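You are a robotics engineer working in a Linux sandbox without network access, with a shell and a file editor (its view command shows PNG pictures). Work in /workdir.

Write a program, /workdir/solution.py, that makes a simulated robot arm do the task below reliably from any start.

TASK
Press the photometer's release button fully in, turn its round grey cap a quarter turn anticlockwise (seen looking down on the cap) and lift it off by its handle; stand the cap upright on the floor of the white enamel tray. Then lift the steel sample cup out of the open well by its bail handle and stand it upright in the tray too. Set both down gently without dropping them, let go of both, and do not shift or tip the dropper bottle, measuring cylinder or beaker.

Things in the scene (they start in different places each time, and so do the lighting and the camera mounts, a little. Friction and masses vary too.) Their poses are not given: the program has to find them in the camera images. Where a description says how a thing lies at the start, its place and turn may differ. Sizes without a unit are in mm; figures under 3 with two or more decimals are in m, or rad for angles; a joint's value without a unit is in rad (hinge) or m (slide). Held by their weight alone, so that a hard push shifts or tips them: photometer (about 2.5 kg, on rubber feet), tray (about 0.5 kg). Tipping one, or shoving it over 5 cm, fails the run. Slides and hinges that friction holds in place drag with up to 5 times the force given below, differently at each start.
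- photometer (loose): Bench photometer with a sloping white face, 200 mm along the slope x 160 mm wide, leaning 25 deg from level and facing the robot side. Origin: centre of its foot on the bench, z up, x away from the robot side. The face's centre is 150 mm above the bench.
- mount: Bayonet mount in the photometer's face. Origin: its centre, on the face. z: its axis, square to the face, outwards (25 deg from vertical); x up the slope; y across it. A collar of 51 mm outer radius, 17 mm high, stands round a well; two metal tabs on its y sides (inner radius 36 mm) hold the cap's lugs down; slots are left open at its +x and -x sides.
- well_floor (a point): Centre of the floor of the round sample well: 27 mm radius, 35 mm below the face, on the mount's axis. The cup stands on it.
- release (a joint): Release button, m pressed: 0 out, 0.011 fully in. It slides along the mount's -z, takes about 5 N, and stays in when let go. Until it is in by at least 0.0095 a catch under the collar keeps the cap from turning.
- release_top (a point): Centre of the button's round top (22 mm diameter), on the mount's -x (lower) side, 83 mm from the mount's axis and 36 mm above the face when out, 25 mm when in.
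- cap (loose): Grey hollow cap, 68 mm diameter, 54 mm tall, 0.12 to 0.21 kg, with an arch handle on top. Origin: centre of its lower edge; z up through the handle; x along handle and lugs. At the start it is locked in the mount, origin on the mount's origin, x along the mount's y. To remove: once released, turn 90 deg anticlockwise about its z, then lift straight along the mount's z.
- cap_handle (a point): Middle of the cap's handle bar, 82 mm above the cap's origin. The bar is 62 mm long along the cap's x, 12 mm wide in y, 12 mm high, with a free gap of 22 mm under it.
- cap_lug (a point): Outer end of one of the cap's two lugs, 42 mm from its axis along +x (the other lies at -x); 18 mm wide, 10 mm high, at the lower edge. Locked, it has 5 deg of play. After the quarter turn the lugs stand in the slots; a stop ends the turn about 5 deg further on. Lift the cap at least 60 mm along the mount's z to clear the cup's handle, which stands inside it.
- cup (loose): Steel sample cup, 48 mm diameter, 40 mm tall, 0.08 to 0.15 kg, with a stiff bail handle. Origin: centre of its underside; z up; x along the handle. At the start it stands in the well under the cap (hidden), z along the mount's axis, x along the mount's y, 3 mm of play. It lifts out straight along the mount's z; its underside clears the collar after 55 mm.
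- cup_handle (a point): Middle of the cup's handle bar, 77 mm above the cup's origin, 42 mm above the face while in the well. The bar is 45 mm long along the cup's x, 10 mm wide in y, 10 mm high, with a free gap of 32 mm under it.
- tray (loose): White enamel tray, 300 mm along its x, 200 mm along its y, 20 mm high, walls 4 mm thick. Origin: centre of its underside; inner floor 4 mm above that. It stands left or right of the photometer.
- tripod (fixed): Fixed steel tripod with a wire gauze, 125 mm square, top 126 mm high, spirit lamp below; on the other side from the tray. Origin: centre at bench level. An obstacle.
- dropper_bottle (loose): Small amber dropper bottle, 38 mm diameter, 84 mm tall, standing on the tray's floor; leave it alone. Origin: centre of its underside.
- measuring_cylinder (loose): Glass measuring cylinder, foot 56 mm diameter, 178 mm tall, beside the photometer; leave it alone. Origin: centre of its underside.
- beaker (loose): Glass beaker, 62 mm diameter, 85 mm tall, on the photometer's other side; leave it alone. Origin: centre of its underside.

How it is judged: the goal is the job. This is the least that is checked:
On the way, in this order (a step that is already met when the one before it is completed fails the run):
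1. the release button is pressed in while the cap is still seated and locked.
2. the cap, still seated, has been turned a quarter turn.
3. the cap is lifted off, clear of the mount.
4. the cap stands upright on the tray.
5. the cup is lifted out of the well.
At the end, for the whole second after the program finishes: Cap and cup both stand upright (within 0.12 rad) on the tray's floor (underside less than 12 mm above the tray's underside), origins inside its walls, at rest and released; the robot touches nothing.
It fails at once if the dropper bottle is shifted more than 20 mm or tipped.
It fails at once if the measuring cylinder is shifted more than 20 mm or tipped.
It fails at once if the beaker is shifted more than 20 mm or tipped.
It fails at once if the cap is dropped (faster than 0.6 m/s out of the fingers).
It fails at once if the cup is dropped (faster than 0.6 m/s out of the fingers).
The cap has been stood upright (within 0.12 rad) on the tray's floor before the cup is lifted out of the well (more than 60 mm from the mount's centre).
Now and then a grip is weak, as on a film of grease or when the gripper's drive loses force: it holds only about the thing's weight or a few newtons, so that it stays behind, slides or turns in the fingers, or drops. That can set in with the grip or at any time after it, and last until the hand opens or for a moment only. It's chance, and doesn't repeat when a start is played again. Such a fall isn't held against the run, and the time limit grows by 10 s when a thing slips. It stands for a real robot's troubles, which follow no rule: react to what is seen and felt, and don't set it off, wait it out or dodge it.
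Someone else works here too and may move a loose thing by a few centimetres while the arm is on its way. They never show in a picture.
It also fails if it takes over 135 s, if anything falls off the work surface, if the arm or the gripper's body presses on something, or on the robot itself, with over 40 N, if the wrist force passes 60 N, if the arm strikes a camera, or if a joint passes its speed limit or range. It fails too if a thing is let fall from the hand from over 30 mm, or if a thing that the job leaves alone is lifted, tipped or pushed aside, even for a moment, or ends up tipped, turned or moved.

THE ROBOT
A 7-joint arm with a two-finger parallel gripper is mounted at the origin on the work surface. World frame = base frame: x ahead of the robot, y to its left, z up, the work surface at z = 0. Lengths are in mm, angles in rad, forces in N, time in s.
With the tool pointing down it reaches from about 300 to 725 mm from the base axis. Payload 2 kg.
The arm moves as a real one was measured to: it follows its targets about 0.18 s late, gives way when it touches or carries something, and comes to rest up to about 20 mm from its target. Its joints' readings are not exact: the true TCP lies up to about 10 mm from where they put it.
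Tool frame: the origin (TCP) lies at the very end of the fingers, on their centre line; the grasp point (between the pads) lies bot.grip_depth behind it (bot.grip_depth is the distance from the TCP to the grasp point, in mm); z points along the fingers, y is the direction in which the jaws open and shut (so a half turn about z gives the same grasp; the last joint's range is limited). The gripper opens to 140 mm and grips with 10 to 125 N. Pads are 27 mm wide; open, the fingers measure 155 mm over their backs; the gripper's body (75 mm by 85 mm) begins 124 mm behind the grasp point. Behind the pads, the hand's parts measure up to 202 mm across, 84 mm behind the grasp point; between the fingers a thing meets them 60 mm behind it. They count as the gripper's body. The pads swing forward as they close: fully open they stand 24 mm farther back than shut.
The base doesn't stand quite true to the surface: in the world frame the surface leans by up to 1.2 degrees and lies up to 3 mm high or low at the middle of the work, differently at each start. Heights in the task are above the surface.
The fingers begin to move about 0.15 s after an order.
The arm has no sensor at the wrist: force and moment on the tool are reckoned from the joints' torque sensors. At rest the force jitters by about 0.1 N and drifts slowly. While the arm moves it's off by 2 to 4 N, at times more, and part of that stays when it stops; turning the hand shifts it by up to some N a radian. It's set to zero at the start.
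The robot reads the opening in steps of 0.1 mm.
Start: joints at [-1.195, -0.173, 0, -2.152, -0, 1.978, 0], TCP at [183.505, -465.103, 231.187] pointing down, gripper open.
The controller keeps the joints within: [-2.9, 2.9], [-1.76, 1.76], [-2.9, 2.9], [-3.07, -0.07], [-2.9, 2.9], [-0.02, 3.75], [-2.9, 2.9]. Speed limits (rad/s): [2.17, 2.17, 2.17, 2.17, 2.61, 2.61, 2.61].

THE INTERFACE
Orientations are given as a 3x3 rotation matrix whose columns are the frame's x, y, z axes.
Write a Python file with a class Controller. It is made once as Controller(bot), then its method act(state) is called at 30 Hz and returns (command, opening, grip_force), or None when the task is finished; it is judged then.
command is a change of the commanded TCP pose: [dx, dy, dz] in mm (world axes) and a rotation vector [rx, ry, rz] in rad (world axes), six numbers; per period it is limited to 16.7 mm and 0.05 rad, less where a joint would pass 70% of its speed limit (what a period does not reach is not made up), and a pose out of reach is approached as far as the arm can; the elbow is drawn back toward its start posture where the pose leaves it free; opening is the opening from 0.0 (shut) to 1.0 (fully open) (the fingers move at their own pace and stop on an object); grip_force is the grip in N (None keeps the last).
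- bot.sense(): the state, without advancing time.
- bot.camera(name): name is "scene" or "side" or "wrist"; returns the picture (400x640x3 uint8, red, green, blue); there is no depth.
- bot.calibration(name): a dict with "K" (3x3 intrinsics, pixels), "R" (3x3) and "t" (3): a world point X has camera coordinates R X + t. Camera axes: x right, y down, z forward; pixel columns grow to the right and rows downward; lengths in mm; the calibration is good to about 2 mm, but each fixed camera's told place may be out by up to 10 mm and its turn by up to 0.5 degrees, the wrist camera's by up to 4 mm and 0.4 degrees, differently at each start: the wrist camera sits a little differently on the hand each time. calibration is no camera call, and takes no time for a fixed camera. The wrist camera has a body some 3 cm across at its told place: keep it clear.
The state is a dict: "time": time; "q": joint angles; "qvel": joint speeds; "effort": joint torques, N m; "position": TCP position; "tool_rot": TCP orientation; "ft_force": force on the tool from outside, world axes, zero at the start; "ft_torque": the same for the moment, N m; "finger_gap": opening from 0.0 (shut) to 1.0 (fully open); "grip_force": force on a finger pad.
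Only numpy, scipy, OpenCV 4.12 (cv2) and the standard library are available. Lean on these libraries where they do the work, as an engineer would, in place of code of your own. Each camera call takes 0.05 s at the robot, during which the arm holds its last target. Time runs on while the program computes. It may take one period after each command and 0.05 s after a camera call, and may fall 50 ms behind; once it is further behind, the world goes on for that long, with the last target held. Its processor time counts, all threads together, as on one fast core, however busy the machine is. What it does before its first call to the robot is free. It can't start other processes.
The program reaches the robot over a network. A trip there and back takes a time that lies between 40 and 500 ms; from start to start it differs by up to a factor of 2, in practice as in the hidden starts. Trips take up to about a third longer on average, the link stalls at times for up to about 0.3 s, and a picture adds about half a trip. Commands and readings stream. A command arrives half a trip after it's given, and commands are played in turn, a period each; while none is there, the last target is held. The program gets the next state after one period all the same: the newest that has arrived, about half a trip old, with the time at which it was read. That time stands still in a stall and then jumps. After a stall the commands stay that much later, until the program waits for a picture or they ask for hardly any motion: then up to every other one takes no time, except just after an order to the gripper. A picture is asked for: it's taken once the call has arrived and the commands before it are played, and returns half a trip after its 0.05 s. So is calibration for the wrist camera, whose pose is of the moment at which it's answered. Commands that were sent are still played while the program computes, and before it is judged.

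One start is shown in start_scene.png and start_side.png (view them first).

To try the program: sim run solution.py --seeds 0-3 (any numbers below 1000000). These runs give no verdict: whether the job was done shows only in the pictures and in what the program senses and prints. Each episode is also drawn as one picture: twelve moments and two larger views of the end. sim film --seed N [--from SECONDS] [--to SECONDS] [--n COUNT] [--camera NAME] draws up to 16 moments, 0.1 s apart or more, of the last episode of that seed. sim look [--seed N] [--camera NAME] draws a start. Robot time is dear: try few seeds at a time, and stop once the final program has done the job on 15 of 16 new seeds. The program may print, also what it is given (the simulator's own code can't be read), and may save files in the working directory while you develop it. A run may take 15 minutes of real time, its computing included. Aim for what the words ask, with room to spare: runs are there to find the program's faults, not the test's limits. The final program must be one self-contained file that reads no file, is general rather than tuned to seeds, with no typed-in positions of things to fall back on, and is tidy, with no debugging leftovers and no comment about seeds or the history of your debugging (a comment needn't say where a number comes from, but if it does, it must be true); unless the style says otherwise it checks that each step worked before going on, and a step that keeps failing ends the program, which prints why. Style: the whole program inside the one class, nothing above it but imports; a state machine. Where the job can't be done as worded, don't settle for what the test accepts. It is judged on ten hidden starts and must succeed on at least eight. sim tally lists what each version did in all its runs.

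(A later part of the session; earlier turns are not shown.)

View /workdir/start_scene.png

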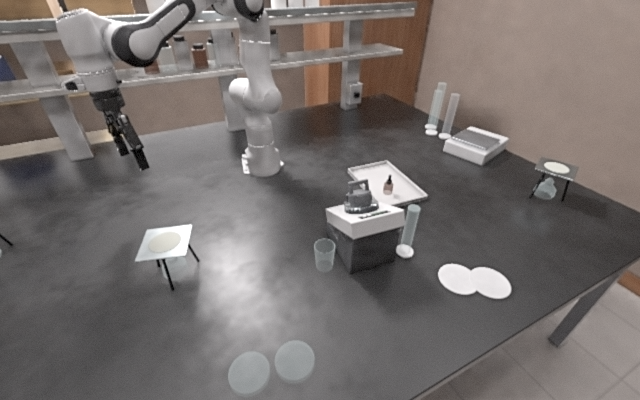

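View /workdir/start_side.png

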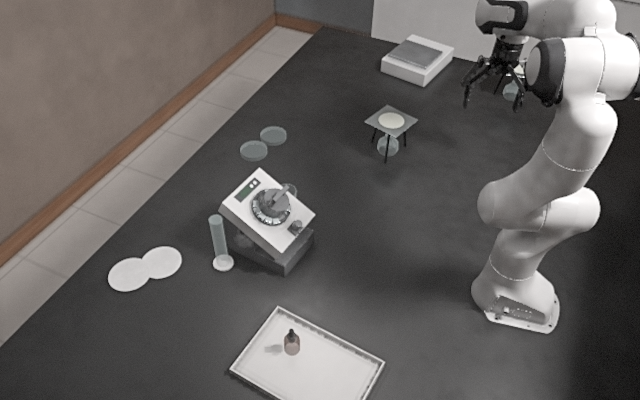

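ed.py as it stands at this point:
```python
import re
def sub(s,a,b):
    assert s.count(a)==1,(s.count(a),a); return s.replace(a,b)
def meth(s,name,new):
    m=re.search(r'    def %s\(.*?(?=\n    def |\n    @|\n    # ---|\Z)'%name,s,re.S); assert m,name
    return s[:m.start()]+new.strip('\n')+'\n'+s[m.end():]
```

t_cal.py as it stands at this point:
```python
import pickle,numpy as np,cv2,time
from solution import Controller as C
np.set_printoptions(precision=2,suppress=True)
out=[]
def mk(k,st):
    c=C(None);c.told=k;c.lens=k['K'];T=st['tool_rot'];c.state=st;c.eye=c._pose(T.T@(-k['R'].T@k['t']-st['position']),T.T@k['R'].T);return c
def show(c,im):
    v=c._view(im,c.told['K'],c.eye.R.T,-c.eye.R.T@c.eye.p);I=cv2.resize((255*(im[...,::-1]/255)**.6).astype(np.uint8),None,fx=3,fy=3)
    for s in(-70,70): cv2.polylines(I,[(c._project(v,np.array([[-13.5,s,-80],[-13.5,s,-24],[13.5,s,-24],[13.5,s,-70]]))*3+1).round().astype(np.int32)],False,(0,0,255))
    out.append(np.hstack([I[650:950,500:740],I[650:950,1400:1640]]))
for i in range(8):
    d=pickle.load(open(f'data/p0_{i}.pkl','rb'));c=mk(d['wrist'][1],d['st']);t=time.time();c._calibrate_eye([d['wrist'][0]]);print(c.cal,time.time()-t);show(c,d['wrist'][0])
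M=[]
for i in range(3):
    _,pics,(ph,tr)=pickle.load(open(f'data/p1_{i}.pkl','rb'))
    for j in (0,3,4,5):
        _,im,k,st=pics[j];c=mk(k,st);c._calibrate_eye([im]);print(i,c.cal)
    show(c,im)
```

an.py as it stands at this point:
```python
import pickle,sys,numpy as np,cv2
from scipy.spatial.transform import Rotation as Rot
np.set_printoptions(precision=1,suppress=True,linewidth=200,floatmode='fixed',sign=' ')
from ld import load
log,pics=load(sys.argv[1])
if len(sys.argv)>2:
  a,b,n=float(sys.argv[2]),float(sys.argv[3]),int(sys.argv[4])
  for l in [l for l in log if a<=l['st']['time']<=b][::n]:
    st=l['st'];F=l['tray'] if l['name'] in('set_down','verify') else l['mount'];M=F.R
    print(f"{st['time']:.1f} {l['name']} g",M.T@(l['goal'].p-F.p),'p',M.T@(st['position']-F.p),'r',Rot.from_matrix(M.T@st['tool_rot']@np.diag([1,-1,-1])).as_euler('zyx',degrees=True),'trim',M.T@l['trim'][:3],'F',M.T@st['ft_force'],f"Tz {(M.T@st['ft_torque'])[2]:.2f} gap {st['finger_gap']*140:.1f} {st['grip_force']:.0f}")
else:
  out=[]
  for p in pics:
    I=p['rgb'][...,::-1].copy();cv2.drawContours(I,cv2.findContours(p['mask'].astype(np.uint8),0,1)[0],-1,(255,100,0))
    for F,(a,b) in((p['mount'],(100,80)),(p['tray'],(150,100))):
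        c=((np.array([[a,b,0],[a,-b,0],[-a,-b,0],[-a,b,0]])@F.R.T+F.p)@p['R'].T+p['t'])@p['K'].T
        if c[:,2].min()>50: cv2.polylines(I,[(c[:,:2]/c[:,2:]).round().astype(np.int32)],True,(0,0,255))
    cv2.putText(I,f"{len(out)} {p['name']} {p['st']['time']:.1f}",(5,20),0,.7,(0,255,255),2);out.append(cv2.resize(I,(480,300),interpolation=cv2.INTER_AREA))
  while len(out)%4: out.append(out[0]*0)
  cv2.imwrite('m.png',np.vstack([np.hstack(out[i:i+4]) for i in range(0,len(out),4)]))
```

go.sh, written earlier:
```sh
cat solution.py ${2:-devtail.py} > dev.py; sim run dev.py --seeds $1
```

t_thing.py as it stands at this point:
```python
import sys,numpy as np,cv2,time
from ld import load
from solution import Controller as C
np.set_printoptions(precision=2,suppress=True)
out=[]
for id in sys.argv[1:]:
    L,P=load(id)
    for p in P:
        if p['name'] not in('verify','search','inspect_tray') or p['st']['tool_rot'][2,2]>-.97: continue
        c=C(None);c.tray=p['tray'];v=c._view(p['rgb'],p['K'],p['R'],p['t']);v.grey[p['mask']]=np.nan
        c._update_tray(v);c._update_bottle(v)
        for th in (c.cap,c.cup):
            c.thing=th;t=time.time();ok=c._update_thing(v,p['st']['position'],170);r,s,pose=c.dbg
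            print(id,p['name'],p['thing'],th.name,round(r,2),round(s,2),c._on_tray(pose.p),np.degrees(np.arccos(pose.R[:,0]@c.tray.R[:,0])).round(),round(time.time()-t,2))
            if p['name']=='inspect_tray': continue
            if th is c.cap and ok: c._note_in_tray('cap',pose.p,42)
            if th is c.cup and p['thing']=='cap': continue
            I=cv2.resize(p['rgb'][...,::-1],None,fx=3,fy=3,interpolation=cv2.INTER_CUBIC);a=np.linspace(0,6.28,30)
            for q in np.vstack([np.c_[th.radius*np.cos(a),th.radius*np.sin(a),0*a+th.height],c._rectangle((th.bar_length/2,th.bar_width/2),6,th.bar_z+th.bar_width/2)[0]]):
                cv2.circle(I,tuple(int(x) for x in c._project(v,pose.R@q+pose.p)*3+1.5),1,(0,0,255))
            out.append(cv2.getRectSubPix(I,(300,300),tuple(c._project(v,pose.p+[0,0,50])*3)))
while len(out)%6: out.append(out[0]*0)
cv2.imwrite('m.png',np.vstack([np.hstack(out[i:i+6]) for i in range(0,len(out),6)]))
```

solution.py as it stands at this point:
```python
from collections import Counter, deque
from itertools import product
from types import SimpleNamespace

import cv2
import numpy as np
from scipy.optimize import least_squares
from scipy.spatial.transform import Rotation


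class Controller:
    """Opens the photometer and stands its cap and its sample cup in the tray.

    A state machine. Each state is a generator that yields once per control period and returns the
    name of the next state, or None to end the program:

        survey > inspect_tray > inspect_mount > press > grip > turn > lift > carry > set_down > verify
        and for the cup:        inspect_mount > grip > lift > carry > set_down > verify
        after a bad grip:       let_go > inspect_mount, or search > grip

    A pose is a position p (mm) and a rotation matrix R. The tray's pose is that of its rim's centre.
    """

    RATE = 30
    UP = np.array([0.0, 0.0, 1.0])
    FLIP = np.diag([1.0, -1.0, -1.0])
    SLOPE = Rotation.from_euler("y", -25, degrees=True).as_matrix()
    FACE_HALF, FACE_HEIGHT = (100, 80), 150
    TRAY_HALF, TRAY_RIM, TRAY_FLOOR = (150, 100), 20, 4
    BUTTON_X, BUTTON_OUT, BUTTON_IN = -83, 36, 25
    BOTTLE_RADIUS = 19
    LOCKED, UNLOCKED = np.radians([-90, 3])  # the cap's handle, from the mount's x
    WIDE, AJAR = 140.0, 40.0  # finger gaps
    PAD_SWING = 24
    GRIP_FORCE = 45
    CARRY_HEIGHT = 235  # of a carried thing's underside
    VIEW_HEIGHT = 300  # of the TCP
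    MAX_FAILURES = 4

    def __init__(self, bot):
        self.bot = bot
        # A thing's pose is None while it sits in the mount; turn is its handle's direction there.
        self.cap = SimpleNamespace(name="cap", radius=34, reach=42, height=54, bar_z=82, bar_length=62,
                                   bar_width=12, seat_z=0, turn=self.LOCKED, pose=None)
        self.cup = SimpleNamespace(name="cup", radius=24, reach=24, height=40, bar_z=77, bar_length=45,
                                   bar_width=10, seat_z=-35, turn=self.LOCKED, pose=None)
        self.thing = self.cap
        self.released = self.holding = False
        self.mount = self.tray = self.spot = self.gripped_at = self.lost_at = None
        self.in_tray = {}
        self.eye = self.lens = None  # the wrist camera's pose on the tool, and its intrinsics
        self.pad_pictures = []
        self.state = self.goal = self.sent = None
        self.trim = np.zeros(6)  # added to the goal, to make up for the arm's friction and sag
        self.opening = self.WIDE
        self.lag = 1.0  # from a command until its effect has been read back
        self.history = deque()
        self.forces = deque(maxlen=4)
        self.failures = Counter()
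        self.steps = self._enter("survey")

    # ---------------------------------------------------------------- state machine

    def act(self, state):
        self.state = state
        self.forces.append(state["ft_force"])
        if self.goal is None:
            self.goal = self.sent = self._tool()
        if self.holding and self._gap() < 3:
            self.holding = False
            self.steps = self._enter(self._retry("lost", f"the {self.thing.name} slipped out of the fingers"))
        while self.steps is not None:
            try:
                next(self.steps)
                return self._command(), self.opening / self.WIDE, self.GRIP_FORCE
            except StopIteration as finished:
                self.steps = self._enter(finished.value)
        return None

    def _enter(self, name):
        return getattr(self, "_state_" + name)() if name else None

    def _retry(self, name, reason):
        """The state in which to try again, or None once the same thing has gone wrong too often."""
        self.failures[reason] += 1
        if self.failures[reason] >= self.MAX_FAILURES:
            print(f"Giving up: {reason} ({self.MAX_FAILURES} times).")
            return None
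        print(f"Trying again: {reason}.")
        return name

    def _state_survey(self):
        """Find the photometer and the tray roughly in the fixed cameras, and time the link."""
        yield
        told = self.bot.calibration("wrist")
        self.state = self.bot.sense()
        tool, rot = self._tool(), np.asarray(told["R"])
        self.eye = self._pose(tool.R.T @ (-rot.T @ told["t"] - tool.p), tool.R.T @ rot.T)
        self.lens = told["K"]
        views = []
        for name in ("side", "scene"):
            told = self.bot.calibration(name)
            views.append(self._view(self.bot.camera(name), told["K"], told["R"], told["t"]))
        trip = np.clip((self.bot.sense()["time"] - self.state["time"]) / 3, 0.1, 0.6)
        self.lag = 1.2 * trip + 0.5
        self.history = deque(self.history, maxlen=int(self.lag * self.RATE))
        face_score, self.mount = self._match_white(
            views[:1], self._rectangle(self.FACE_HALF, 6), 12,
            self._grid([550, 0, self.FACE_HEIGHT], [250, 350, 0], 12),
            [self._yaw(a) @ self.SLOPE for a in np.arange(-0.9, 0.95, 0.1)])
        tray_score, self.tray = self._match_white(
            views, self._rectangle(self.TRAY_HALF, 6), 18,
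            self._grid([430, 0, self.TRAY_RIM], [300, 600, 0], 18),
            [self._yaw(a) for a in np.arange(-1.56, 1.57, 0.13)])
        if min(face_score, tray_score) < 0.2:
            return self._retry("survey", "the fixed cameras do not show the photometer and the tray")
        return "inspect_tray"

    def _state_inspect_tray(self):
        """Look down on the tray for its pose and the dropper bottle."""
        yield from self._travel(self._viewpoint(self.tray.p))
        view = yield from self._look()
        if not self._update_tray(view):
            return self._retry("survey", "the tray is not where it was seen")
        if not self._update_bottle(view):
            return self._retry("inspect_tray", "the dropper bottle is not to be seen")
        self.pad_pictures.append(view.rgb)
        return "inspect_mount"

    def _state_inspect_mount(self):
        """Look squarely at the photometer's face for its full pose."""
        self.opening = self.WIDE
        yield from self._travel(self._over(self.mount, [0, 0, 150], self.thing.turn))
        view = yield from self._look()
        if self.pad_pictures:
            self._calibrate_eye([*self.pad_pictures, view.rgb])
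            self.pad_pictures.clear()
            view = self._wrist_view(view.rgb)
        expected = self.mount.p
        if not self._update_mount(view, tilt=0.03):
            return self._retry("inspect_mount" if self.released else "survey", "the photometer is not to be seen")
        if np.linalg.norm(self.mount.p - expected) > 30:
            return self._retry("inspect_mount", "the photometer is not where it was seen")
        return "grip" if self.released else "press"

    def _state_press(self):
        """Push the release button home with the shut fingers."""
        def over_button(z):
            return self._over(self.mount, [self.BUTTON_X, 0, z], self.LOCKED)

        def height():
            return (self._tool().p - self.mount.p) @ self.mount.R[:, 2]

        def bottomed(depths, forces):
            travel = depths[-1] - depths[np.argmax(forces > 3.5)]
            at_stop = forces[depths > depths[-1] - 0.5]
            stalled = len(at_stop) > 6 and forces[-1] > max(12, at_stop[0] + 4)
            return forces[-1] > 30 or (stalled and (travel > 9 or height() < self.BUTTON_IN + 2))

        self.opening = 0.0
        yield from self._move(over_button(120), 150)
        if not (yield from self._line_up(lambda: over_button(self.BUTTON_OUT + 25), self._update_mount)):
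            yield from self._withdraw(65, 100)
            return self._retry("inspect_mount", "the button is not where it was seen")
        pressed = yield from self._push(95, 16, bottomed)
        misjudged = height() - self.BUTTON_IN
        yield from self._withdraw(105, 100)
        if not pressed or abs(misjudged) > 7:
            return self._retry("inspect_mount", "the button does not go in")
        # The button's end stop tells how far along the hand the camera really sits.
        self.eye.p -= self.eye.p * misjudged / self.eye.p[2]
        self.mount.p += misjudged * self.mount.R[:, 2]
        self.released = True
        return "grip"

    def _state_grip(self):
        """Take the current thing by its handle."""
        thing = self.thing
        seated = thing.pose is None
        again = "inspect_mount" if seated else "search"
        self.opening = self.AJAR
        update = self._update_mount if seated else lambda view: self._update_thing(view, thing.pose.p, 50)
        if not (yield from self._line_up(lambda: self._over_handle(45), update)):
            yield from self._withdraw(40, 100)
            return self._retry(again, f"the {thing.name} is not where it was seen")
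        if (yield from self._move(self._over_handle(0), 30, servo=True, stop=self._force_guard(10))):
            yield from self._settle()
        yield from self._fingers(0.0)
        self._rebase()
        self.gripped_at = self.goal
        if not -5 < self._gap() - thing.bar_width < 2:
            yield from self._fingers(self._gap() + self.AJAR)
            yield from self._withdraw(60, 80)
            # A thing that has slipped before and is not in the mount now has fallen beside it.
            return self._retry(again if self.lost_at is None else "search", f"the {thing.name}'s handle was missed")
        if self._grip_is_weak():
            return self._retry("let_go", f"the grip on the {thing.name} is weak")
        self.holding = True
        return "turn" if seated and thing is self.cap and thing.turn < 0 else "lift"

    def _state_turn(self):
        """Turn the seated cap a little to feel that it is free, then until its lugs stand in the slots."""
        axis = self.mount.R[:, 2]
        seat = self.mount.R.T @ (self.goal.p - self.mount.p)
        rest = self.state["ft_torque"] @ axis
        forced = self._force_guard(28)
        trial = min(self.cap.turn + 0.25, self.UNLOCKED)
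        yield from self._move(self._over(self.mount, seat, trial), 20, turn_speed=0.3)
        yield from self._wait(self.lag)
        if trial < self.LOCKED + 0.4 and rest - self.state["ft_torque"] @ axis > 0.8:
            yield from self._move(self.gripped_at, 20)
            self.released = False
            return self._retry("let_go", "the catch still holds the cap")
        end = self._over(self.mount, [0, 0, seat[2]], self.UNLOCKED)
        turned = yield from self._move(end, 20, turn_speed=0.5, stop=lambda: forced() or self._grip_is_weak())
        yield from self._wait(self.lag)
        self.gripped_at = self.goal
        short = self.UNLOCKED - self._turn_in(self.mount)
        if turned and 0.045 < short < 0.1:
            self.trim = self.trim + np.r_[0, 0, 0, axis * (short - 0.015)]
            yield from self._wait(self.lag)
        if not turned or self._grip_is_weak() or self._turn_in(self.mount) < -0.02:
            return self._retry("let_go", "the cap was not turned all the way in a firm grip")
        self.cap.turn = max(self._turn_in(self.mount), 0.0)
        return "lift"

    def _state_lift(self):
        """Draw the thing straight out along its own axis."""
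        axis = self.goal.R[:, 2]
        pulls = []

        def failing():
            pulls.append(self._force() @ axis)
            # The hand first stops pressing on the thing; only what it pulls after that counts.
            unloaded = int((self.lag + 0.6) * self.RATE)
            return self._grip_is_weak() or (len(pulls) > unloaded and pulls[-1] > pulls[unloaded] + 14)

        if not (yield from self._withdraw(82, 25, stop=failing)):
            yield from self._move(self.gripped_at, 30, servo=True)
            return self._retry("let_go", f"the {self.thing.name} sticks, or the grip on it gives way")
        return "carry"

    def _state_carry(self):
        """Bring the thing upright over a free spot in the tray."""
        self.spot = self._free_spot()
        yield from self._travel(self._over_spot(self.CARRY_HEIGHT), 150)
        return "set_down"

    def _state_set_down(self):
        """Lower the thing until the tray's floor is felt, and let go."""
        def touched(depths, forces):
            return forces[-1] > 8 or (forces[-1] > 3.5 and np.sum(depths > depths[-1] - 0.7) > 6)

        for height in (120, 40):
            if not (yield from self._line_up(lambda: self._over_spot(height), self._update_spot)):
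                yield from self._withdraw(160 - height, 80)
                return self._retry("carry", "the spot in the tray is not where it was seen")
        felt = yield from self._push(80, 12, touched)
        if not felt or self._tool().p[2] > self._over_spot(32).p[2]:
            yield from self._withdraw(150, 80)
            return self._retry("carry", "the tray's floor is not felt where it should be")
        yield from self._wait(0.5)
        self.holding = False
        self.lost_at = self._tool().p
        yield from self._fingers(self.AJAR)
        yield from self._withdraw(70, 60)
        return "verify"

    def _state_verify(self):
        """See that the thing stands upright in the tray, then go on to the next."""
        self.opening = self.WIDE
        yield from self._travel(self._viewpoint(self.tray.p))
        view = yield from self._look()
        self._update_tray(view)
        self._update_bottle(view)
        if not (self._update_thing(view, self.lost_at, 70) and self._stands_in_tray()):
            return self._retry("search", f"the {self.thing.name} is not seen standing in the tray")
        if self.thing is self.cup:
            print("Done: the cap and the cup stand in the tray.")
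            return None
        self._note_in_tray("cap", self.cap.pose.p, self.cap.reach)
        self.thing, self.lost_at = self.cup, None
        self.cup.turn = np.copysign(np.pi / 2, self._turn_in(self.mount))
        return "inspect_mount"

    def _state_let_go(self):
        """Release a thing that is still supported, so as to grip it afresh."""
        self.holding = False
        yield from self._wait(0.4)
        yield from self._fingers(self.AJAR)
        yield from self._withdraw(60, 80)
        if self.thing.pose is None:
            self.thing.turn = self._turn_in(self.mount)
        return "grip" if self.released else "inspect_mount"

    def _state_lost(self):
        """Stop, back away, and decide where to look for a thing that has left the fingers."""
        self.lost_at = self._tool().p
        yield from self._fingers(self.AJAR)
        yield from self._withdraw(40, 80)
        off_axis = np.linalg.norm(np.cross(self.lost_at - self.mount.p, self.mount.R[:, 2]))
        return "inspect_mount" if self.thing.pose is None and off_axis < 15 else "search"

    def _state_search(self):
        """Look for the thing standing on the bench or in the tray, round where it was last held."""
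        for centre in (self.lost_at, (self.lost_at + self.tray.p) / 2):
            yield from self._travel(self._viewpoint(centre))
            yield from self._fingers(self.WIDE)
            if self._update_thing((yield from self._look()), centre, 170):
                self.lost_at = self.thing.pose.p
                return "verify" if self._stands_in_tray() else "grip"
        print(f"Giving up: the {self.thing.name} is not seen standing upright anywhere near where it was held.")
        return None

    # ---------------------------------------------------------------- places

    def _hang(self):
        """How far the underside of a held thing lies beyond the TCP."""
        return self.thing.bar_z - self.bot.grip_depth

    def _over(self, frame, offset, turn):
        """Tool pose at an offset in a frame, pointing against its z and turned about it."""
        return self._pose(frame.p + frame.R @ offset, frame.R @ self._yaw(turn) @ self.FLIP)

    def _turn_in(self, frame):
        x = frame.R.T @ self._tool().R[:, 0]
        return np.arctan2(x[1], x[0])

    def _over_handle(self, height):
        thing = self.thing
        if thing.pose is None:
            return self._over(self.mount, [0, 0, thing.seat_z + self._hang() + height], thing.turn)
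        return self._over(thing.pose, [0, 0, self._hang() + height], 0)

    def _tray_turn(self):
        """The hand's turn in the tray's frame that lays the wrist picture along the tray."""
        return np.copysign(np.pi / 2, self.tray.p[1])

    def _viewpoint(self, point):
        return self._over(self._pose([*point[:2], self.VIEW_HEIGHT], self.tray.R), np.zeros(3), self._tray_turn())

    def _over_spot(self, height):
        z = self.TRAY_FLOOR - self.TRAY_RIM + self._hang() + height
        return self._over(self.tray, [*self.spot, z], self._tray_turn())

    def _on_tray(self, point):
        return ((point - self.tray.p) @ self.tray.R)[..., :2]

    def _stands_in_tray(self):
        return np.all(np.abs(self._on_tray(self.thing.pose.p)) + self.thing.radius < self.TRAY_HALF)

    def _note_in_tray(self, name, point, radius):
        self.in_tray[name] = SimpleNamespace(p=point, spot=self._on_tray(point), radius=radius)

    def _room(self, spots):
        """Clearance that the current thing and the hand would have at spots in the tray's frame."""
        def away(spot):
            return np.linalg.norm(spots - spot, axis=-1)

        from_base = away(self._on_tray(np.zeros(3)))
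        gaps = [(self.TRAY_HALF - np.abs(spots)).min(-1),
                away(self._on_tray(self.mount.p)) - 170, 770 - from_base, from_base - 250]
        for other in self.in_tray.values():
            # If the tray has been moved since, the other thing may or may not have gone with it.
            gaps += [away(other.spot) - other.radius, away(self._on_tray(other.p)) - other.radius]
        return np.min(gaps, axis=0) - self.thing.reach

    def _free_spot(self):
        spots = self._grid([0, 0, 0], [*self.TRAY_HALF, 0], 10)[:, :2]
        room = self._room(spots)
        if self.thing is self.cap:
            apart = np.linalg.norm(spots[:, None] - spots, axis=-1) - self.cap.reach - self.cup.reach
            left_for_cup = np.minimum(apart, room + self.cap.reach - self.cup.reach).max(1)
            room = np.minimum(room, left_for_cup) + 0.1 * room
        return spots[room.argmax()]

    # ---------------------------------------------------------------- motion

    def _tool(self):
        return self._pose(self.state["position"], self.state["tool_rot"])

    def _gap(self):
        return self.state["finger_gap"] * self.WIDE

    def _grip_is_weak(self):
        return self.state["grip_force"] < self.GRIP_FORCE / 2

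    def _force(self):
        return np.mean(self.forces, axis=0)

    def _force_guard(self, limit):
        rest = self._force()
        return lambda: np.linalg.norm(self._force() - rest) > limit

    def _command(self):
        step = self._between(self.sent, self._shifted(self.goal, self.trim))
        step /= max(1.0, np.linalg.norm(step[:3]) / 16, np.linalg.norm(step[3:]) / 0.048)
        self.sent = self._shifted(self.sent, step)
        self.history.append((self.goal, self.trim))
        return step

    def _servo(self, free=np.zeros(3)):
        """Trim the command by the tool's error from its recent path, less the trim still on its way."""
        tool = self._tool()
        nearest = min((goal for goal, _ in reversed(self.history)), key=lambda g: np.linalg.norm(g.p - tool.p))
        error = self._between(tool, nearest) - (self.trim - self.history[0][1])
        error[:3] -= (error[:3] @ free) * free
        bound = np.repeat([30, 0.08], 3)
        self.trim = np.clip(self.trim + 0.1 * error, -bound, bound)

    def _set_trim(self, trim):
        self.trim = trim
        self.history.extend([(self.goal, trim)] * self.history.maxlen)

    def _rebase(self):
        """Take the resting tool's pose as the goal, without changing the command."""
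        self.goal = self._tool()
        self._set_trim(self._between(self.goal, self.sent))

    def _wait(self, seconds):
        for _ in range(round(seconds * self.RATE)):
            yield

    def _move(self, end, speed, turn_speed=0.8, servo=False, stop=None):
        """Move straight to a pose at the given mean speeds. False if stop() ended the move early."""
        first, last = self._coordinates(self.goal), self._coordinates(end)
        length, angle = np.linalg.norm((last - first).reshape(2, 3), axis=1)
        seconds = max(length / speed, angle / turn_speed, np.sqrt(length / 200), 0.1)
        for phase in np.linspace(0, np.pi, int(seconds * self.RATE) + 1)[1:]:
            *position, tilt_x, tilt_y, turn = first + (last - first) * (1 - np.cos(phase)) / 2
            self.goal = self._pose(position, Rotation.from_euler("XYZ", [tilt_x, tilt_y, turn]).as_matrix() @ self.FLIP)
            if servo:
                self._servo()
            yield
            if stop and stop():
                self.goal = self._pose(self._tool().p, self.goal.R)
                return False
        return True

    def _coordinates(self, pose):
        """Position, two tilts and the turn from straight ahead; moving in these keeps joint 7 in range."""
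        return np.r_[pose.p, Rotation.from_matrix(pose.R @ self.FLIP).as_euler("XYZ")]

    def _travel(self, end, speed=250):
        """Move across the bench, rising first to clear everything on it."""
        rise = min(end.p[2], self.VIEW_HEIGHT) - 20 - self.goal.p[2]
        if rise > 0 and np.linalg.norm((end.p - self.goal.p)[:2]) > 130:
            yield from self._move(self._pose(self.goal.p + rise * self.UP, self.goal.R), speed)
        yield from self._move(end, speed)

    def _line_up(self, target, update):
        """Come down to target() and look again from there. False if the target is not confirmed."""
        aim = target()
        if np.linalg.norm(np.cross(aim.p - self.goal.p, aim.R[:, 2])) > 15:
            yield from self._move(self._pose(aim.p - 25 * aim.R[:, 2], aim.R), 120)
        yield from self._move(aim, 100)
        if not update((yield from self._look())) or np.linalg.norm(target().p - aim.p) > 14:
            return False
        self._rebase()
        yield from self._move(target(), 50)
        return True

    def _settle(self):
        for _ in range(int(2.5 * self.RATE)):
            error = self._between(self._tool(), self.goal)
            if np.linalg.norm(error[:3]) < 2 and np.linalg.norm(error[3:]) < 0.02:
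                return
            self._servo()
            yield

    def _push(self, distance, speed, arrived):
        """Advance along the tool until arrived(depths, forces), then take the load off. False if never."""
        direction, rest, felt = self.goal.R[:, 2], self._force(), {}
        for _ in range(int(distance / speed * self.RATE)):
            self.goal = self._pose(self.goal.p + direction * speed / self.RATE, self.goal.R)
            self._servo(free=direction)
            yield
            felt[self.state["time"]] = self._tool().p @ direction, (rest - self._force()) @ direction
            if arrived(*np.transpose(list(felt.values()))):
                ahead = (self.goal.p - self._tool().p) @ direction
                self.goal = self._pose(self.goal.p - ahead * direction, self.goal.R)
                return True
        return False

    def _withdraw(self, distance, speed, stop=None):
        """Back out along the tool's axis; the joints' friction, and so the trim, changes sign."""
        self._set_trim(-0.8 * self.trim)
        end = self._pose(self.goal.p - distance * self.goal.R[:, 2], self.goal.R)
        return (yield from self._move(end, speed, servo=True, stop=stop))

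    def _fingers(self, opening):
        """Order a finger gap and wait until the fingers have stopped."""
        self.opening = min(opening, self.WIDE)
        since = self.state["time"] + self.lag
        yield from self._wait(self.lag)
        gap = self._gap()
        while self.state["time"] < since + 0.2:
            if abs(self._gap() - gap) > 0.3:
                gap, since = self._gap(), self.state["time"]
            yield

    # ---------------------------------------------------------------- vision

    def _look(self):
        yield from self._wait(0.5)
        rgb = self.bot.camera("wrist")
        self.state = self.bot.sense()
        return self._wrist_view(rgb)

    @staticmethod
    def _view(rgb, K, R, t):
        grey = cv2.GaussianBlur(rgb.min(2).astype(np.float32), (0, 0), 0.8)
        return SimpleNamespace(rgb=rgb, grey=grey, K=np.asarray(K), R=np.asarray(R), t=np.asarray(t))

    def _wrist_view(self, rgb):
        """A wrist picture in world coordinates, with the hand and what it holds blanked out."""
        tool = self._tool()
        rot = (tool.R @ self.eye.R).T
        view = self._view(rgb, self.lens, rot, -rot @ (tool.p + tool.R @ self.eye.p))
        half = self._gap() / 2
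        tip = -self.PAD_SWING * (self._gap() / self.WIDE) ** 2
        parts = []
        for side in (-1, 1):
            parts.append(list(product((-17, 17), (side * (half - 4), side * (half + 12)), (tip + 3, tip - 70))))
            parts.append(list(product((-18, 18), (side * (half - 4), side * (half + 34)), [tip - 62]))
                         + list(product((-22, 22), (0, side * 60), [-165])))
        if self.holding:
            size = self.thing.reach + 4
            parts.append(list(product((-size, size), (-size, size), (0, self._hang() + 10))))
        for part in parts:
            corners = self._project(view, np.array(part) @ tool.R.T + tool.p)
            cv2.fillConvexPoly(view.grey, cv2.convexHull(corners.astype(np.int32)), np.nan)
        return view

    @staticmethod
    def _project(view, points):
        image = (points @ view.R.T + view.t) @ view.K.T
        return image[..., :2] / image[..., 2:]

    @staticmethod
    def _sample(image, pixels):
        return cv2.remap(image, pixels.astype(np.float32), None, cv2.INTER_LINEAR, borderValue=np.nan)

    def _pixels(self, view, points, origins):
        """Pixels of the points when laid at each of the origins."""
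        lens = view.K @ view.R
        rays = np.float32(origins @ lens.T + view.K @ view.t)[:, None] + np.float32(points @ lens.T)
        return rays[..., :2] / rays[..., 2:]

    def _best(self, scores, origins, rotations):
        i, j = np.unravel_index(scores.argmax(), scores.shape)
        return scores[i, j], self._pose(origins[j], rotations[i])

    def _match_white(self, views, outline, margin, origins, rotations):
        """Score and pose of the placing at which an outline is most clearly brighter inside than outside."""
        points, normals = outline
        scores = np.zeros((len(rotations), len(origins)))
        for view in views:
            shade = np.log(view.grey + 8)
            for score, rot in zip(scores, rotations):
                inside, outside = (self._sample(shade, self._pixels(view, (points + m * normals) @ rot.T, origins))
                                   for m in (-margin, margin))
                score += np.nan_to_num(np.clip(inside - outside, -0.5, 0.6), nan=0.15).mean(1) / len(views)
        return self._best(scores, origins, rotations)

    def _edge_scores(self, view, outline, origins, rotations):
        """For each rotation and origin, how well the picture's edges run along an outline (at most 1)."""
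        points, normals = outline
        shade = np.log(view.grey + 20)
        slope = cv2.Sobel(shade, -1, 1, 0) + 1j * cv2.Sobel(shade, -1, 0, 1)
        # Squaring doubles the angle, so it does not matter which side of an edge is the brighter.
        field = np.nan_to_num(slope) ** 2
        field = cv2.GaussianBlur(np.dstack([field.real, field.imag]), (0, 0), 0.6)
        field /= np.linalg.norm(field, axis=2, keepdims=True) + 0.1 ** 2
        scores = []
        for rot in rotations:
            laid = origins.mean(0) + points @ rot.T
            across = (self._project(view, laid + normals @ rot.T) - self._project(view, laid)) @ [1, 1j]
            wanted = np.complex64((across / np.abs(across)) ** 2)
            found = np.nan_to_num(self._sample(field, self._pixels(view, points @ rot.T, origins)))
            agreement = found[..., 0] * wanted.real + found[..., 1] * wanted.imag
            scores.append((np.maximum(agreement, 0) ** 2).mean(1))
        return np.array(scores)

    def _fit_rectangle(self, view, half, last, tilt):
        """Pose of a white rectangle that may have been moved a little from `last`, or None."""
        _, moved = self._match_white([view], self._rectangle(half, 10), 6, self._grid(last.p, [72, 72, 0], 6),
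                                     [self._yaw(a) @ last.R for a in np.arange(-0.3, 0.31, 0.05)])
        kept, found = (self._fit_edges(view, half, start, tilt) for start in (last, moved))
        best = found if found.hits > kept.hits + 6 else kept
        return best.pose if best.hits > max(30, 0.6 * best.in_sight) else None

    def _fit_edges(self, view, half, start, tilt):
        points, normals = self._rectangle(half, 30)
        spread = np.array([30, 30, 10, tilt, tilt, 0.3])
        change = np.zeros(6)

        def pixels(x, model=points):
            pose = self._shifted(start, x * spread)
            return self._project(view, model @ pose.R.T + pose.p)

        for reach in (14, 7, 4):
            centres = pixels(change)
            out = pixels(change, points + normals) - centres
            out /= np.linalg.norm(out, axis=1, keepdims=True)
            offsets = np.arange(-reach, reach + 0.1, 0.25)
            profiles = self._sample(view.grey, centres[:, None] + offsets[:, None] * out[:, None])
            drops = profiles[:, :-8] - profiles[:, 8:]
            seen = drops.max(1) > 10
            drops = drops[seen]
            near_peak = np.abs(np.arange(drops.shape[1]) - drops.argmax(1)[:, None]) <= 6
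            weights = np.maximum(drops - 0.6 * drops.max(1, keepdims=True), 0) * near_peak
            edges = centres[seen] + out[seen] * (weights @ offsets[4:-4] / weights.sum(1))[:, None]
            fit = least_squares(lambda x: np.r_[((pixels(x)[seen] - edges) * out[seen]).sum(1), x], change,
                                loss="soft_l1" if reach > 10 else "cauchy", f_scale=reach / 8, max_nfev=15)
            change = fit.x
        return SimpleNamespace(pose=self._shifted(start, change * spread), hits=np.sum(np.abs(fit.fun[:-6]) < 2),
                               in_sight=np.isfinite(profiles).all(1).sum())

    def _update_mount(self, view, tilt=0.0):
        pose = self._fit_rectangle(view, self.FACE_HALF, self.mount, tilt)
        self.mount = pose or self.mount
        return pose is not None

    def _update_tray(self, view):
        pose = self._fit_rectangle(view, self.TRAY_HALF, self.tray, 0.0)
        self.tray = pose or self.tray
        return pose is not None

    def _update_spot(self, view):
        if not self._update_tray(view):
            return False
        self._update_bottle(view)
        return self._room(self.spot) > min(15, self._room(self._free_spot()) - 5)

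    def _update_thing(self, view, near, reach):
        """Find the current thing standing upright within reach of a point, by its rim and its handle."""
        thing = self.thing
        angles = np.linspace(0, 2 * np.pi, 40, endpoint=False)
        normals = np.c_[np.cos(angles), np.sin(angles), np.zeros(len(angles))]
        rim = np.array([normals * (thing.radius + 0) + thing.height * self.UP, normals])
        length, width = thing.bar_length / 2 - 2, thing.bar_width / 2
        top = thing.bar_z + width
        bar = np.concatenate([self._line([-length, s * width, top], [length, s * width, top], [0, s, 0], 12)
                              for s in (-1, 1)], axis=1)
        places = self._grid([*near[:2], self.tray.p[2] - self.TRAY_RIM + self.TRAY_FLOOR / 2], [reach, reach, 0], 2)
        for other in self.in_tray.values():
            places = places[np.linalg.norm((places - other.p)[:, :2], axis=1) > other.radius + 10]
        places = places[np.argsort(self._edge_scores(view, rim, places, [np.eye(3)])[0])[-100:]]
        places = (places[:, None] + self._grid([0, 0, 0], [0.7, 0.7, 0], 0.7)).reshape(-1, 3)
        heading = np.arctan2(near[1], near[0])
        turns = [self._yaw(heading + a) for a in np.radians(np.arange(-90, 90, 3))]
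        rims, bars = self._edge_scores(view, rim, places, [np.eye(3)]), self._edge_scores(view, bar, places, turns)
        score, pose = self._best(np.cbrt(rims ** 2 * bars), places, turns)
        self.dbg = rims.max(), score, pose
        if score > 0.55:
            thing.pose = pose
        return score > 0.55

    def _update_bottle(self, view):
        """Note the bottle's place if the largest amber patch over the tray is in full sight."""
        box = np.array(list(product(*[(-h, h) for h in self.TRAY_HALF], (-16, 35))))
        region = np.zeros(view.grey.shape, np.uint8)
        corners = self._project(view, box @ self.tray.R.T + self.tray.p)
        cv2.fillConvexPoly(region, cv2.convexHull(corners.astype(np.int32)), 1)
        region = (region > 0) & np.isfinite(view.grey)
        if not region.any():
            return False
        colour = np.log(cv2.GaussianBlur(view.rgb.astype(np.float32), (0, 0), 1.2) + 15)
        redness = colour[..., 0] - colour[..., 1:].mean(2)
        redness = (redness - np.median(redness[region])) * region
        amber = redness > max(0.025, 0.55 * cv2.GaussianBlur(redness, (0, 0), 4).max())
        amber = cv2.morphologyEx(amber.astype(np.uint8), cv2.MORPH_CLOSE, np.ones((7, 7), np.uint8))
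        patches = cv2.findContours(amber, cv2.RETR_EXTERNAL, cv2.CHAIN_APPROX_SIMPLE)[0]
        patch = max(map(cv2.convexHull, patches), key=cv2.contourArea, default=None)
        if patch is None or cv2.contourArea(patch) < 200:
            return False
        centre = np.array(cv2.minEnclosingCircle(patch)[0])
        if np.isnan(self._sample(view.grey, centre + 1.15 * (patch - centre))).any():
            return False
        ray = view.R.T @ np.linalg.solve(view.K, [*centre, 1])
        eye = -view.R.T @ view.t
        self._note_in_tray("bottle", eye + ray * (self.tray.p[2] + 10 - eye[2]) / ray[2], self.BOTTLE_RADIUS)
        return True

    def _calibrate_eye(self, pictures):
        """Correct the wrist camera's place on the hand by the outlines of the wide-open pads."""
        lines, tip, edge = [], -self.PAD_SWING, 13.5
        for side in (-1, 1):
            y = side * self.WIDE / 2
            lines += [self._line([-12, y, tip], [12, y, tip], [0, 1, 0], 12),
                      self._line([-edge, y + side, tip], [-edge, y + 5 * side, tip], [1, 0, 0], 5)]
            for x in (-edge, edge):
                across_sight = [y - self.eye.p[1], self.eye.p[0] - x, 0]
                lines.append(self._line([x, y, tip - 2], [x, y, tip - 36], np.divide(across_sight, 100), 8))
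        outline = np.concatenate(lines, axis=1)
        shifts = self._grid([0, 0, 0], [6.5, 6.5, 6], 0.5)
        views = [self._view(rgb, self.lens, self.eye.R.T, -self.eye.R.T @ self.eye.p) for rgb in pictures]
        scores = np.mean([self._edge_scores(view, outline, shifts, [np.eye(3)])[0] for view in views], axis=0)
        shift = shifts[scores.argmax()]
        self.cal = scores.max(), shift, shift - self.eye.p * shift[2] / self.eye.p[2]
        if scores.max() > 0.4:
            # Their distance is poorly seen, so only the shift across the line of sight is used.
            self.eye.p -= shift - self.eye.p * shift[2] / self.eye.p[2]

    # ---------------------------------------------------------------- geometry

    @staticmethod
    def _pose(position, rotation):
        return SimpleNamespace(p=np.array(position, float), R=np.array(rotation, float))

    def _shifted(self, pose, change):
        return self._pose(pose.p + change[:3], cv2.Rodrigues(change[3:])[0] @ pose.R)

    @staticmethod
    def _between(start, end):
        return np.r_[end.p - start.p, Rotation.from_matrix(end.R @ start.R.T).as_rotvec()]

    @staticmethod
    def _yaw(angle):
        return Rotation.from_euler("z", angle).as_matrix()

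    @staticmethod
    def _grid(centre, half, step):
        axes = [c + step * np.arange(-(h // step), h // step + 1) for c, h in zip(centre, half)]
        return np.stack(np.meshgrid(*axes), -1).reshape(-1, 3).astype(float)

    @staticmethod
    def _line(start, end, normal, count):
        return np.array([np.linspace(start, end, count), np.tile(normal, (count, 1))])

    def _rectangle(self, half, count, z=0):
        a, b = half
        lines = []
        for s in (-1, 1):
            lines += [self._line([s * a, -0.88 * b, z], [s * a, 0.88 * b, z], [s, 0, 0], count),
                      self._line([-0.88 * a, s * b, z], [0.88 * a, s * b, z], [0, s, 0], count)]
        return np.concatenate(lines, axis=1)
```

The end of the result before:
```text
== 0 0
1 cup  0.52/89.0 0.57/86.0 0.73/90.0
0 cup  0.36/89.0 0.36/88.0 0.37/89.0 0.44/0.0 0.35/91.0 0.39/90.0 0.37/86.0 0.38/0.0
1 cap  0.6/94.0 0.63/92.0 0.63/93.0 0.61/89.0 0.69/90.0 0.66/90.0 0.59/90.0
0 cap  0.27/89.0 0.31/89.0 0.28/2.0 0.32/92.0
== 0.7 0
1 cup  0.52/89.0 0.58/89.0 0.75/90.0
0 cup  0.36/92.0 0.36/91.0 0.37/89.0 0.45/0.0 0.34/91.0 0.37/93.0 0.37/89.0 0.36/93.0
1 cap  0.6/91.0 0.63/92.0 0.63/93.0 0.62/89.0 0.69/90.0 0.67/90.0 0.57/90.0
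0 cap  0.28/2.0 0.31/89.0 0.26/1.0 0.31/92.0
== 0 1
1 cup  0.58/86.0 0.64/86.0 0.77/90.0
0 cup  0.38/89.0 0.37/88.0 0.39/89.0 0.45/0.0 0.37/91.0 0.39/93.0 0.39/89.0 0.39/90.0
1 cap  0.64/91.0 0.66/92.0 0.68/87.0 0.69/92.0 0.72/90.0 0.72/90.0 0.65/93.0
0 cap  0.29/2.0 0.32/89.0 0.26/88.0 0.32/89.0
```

```bash
cd /workdir; python3 - <<'E'
from ed import *
s=open('solution.py').read()
s=s.replace("(thing.radius + 0)","thing.radius")
s=sub(s,"""        if score > 0.55:
            thing.pose = pose
        return score > 0.55
""","""        if score < 0.48:
            return False
        thing.pose = pose
        return True
""")
s=sub(s,"""        for other in self.in_tray.values():
            places = places[np.linalg.norm((places - other.p)[:, :2], axis=1) > other.radius + 10]
""","""        for centre, radius in [(self.mount.p, 90), *((other.p, other.radius) for other in self.in_tray.values())]:
            places = places[np.linalg.norm((places - centre)[:, :2], axis=1) > radius + 10]
""")
open('solution.py','w').write(s)
E
sed -i "s/c.tray=p\['tray'\];/c.tray=p['tray'];c.mount=p['mount'];/" t_thing.py; python3 t_cal.py | tail -12; sh go.sh 2-3;  sh go.sh 6-8
```

```text
0 (np.float32(0.84702456), array([-2. , -1.5, -2.5]), array([-1.25, -1.64,  0.  ]))
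0 (np.float32(0.8275209), array([-2. , -1. , -3.5]), array([-0.96, -1.19,  0.  ]))
0 (np.float32(0.7713787), array([-2. , -1. , -4.5]), array([-0.66, -1.25,  0.  ]))
0 (np.float32(0.7889757), array([-1.5, -0.5, -2.5]), array([-0.75, -0.64,  0.  ]))
1 (np.float32(0.72930604), array([-1.5,  1.5, -4. ]), array([-0.3 ,  1.28,  0.  ]))
1 (np.float32(0.8202167), array([ 0. ,  1.5, -3.5]), array([1.04, 1.31, 0.  ]))
1 (np.float32(0.7850345), array([ 0.,  1., -3.]), array([ 0.89,  0.84, -0.  ]))
1 (np.float32(0.8301717), array([-0.5,  1.5, -3. ]), array([0.39, 1.34, 0.  ]))
2 (np.float32(0.75851965), array([ 0.5, -2.5, -1. ]), array([ 0.8 , -2.55,  0.  ]))
2 (np.float32(0.8145565), array([ 1.5, -2. , -3. ]), array([ 2.39, -2.16, -0.  ]))
2 (np.float32(0.77241004), array([ 1.5, -2.5, -0.5]), array([ 1.65, -2.53,  0.  ]))
2 (np.float32(0.8522206), array([ 1. , -2. , -2.5]), array([ 1.75, -2.14,  0.  ]))
seed 2: ran (79.67 s, 1.03 s of it while the program computed)
  peaks (forces smoothed over 0.04 s; joint_speed as a share of its limit): {'wrist_N': 18.08, 'joint_speed': 0.48}
  printed:
    id 185557004
    eye [-1.1  2.6  0. ]
    Done: the cap and the cup stand in the tray.
    inspect_tray@0 inspect_mount@5 press@8 grip@16 turn@22 lift@28 carry@31 set_down@33 verify@46 inspect_mount@48 grip@51 lift@58 carry@61 set_down@63 verify@76 None@78
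seed 3: ran (47.45 s, 1.47 s of it while the program computed)
  peaks (forces smoothed over 0.04 s; joint_speed as a share of its limit): {'wrist_N': 1.94, 'joint_speed': 0.39}
  printed:
    id 185557572
    eye [1.5 2.2 0. ]
    t 11.7 inspect_mount Trying again: the photometer is not to be seen.
    eye [1.1 1.1 0. ]
    t 23.0 inspect_mount Trying again: the photometer is not to be seen.
    eye [1.5 2.2 0. ]
    t 34.5 inspect_mount Trying again: the photometer is not to be seen.
    eye [1.5 2.2 0. ]
    t 45.7 inspect_mount Giving up: the photometer is not to be seen (4 times).
    inspect_tray@0 inspect_mount@7 survey@12 inspect_tray@12 inspect_mount@18 survey@23 inspect_tray@24 inspect_mount@30 survey@34 inspect_tray@35 inspect_mount@41 None@46
seed 2 drawn, picture: /workdir/pics/film_22_2.png
seed 3 drawn, picture: /workdir/pics/film_22_3.png
2 run
seed 6: ran (93.42 s, 0.86 s of it while the program computed)
  peaks (forces smoothed over 0.04 s; joint_speed as a share of its limit): {'wrist_N': 27.8, 'joint_speed': 0.43}
  printed:
    id 1870230732
    eye [-0.3  2.7  0. ]
    t 26.0 turn Trying again: the cap was not turned all the way in a firm grip.
    Done: the cap and the cup stand in the tray.
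    inspect_tray@0 inspect_mount@5 press@8 grip@17 turn@23 let_go@26 grip@28 turn@34 lift@39 carry@42 set_down@45 verify@57 inspect_mount@60 grip@63 lift@70 carry@73 set_down@77 verify@89 None@92
seed 7: ran (81.93 s, 0.82 s of it while the program computed)
  peaks (forces smoothed over 0.04 s; joint_speed as a share of its limit): {'wrist_N': 28.38, 'joint_speed': 0.42}
  printed:
    id 1870243936
    eye [0.3 0.7 0. ]
    Done: the cap and the cup stand in the tray.
    inspect_tray@0 inspect_mount@7 press@12 grip@20 turn@27 lift@32 carry@35 set_down@37 verify@50 inspect_mount@52 grip@54 lift@61 carry@65 set_down@67 verify@79 None@80
seed 8: ran (85.93 s, 0.75 s of it while the program computed)
  peaks (forces smoothed over 0.04 s; joint_speed as a share of its limit): {'wrist_N': 29.79, 'joint_speed': 0.6}
  printed:
    id 1870281337
    eye [-0.   0.7  0. ]
    t 28.8 lift Trying again: the cap sticks, or the grip on it gives way.
    Done: the cap and the cup stand in the tray.
    inspect_tray@0 inspect_mount@5 press@7 grip@15 turn@22 lift@27 let_go@29 grip@31 lift@36 carry@39 set_down@42 verify@53 inspect_mount@56 grip@58 lift@64 carry@68 set_down@70 verify@82 None@84
seed 6 drawn, picture: /workdir/pics/film_25_6.png
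seed 7 drawn, picture: /workdir/pics/film_25_7.png
seed 8 drawn, picture: /workdir/pics/film_25_8.png
3 run
```

```bash
cd /workdir; python3 an.py 185557572;  python3 an.py 1870230732 23 28 12; echo; python3 an.py 1870281337 26 31 10; python3 -c "
import cv2
m=cv2.imread('m.png')[:300,:1200];f=cv2.imread('pics/film_22_3.png')
import numpy as np
cv2.imwrite('m.png',np.vstack([m,f]))"
```

View /workdir/m.png

```text
23.0 turn g [-0.1  1.1 63.9] p [-0.1  1.1 63.9] r [-90.2   0.2   0.3] trim [11.5  0.9 -0.3] F [-1.5 -0.5  4.5] Tz -0.08 gap 10.0 46
23.4 turn g [-0.1  1.1 63.9] p [-0.1  1.1 63.9] r [-90.2   0.2   0.3] trim [11.5  0.9 -0.3] F [-1.4 -0.6  4.5] Tz -0.05 gap 10.0 46
23.8 turn g [-0.1  1.1 63.9] p [-0.1  1.1 63.9] r [-88.9   0.2   0.3] trim [11.5  0.9 -0.3] F [-2.0 -1.7  5.3] Tz -0.05 gap 10.0 46
24.2 turn g [-0.1  1.1 63.9] p [  0.0   0.7  64.0] r [-80.4   0.2   0.3] trim [11.5  0.9 -0.3] F [-3.9 -1.8  8.8] Tz -0.15 gap 10.0 46
24.6 turn g [-0.1  1.1 63.9] p [-0.0  1.1 64.0] r [-76.6   0.2   0.3] trim [11.5  0.9 -0.3] F [-2.9 -2.2  5.3] Tz 0.05 gap 10.0 46
24.9 turn g [-0.5  1.0 63.2] p [-0.5  1.0 63.2] r [-76.3   0.2   0.3] trim [11.5  0.9 -0.3] F [-0.6 -2.1  1.9] Tz 0.12 gap 11.6 10
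25.4 turn g [-0.5  1.0 63.2] p [-0.5  1.0 63.2] r [-76.2   0.2   0.3] trim [11.5  0.9 -0.3] F [-1.9 -2.1  5.8] Tz 0.10 gap 9.9 50
25.8 turn g [-0.5  1.0 63.2] p [-0.5  1.0 63.2] r [-76.2   0.2   0.3] trim [11.5  0.9 -0.3] F [-1.8 -2.1  5.7] Tz 0.08 gap 9.9 50
26.2 let_go g [-0.5  1.0 63.2] p [-0.5  1.0 63.2] r [-76.2   0.2   0.3] trim [11.5  0.9 -0.3] F [-1.9 -2.1  5.7] Tz 0.09 gap 9.9 50
26.5 let_go g [-0.5  1.0 63.2] p [-0.5  1.0 63.2] r [-76.2   0.2   0.3] trim [11.5  0.9 -0.3] F [-1.8 -2.1  5.7] Tz 0.09 gap 9.9 50
27.0 let_go g [-0.5  1.0 63.2] p [-0.5  1.0 63.2] r [-76.2   0.2   0.3] trim [11.5  0.9 -0.3] F [-1.9 -2.1  5.7] Tz 0.08 gap 9.9 50
27.4 let_go g [-0.5  1.0 63.2] p [  0.8   1.3  63.2] r [-76.1   0.0   0.3] trim [11.5  0.9 -0.3] F [ 1.6 -1.5  1.4] Tz 0.11 gap 40.0 0
27.8 let_go g [-0.5  1.0 65.9] p [  0.8   1.3  63.2] r [-76.1   0.0   0.3] trim [-9.5 -0.8  0.3] F [ 1.7 -1.5  1.3] Tz 0.08 gap 40.0 0

26.0 turn g [ 0.0 -0.0 63.0] p [ 1.7 -1.2 61.2] r [-16.9  -0.2  -0.1] trim [ 2.1  0.1  4.0] F [ 2.8 -0.7  1.6] Tz -0.26 gap 11.1 23
26.4 turn g [-0.0  0.0 63.0] p [ 1.6 -0.5 60.9] r [-6.5 -0.2  0.0] trim [ 2.1  0.1  4.0] F [ 6.5 -0.4 -0.0] Tz -0.37 gap 11.1 23
26.7 turn g [-0.0  0.0 63.0] p [ 1.6 -0.1 60.8] r [-0.4 -0.2  0.1] trim [ 2.1  0.1  4.0] F [ 5.5  0.4 -0.0] Tz -0.30 gap 11.1 23
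27.0 turn g [-0.0  0.0 63.0] p [ 1.6 -0.1 60.8] r [ 1.0 -0.2  0.1] trim [ 2.1  0.1  4.0] F [ 4.9  1.5 -0.0] Tz -0.32 gap 11.1 23
27.3 lift g [-0.0  0.0 64.4] p [  1.7   0.1  60.9] r [ 1.3 -0.2  0.0] trim [-2.6 -0.1 -1.9] F [ 5.2  1.0 -1.5] Tz -0.33 gap 11.1 23
27.7 lift g [-0.0  0.0 69.7] p [  1.3   0.4  61.0] r [ 1.5 -0.1 -0.0] trim [-3.0 -0.3 -1.4] F [ 5.8  0.8 -1.9] Tz -0.32 gap 11.1 23
28.0 lift g [-0.0  0.0 78.5] p [  0.7   0.5  60.3] r [ 3.4 -0.1  0.1] trim [-2.7 -0.5 -0.9] F [ 5.9  0.8  0.0] Tz -0.32 gap 11.1 24
28.3 lift g [-0.0  0.0 89.9] p [  0.1   0.9  60.5] r [ 4.0  0.1  0.1] trim [-2.8 -0.7  0.9] F [ 6.6  0.9 -1.3] Tz -0.31 gap 11.1 23
28.7 lift g [ -0.0   0.0 102.7] p [-1.4  0.8 62.0] r [ 3.9  0.5  0.1] trim [-2.5 -1.1  4.7] F [ 6.3  1.5 -2.6] Tz -0.33 gap 11.1 23
29.0 let_go g [-0.0  0.0 63.0] p [-2.6  0.1 71.2] r [ 3.6  0.8  0.0] trim [-2.2 -0.9  4.0] F [ 5.5  1.3 -4.4] Tz -0.27 gap 9.7 51
29.3 let_go g [-0.0  0.0 63.0] p [-3.3 -1.1 88.3] r [ 3.3  0.9 -0.0] trim [-2.2 -0.9  4.0] F [ 5.0  0.7 -3.6] Tz -0.29 gap 9.7 51
29.6 let_go g [-0.0  0.0 63.0] p [-1.2  0.3 80.7] r [ 3.1  0.6  0.2] trim [-2.2 -0.9  4.0] F [ 2.9 -0.2 15.1] Tz -0.21 gap 9.7 53
30.0 let_go g [-0.0  0.0 63.0] p [-2.4  0.3 77.0] r [ 3.1  0.8  0.3] trim [-2.2 -0.9  4.0] F [ 5.8 -0.8 -0.4] Tz -0.19 gap 34.1 0
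30.3 let_go g [-0.0  0.0 63.0] p [-1.8  1.5 70.6] r [ 3.2  0.8  0.2] trim [-2.2 -0.9  4.0] F [ 6.1  0.4  4.8] Tz -0.23 gap 40.0 3
30.7 let_go g [-0.0  0.0 84.6] p [-1.7  1.4 70.7] r [ 3.2  0.8  0.3] trim [ 2.8 -0.1 -4.8] F [ 6.1  0.5  3.5] Tz -0.24 gap 40.0 3
```

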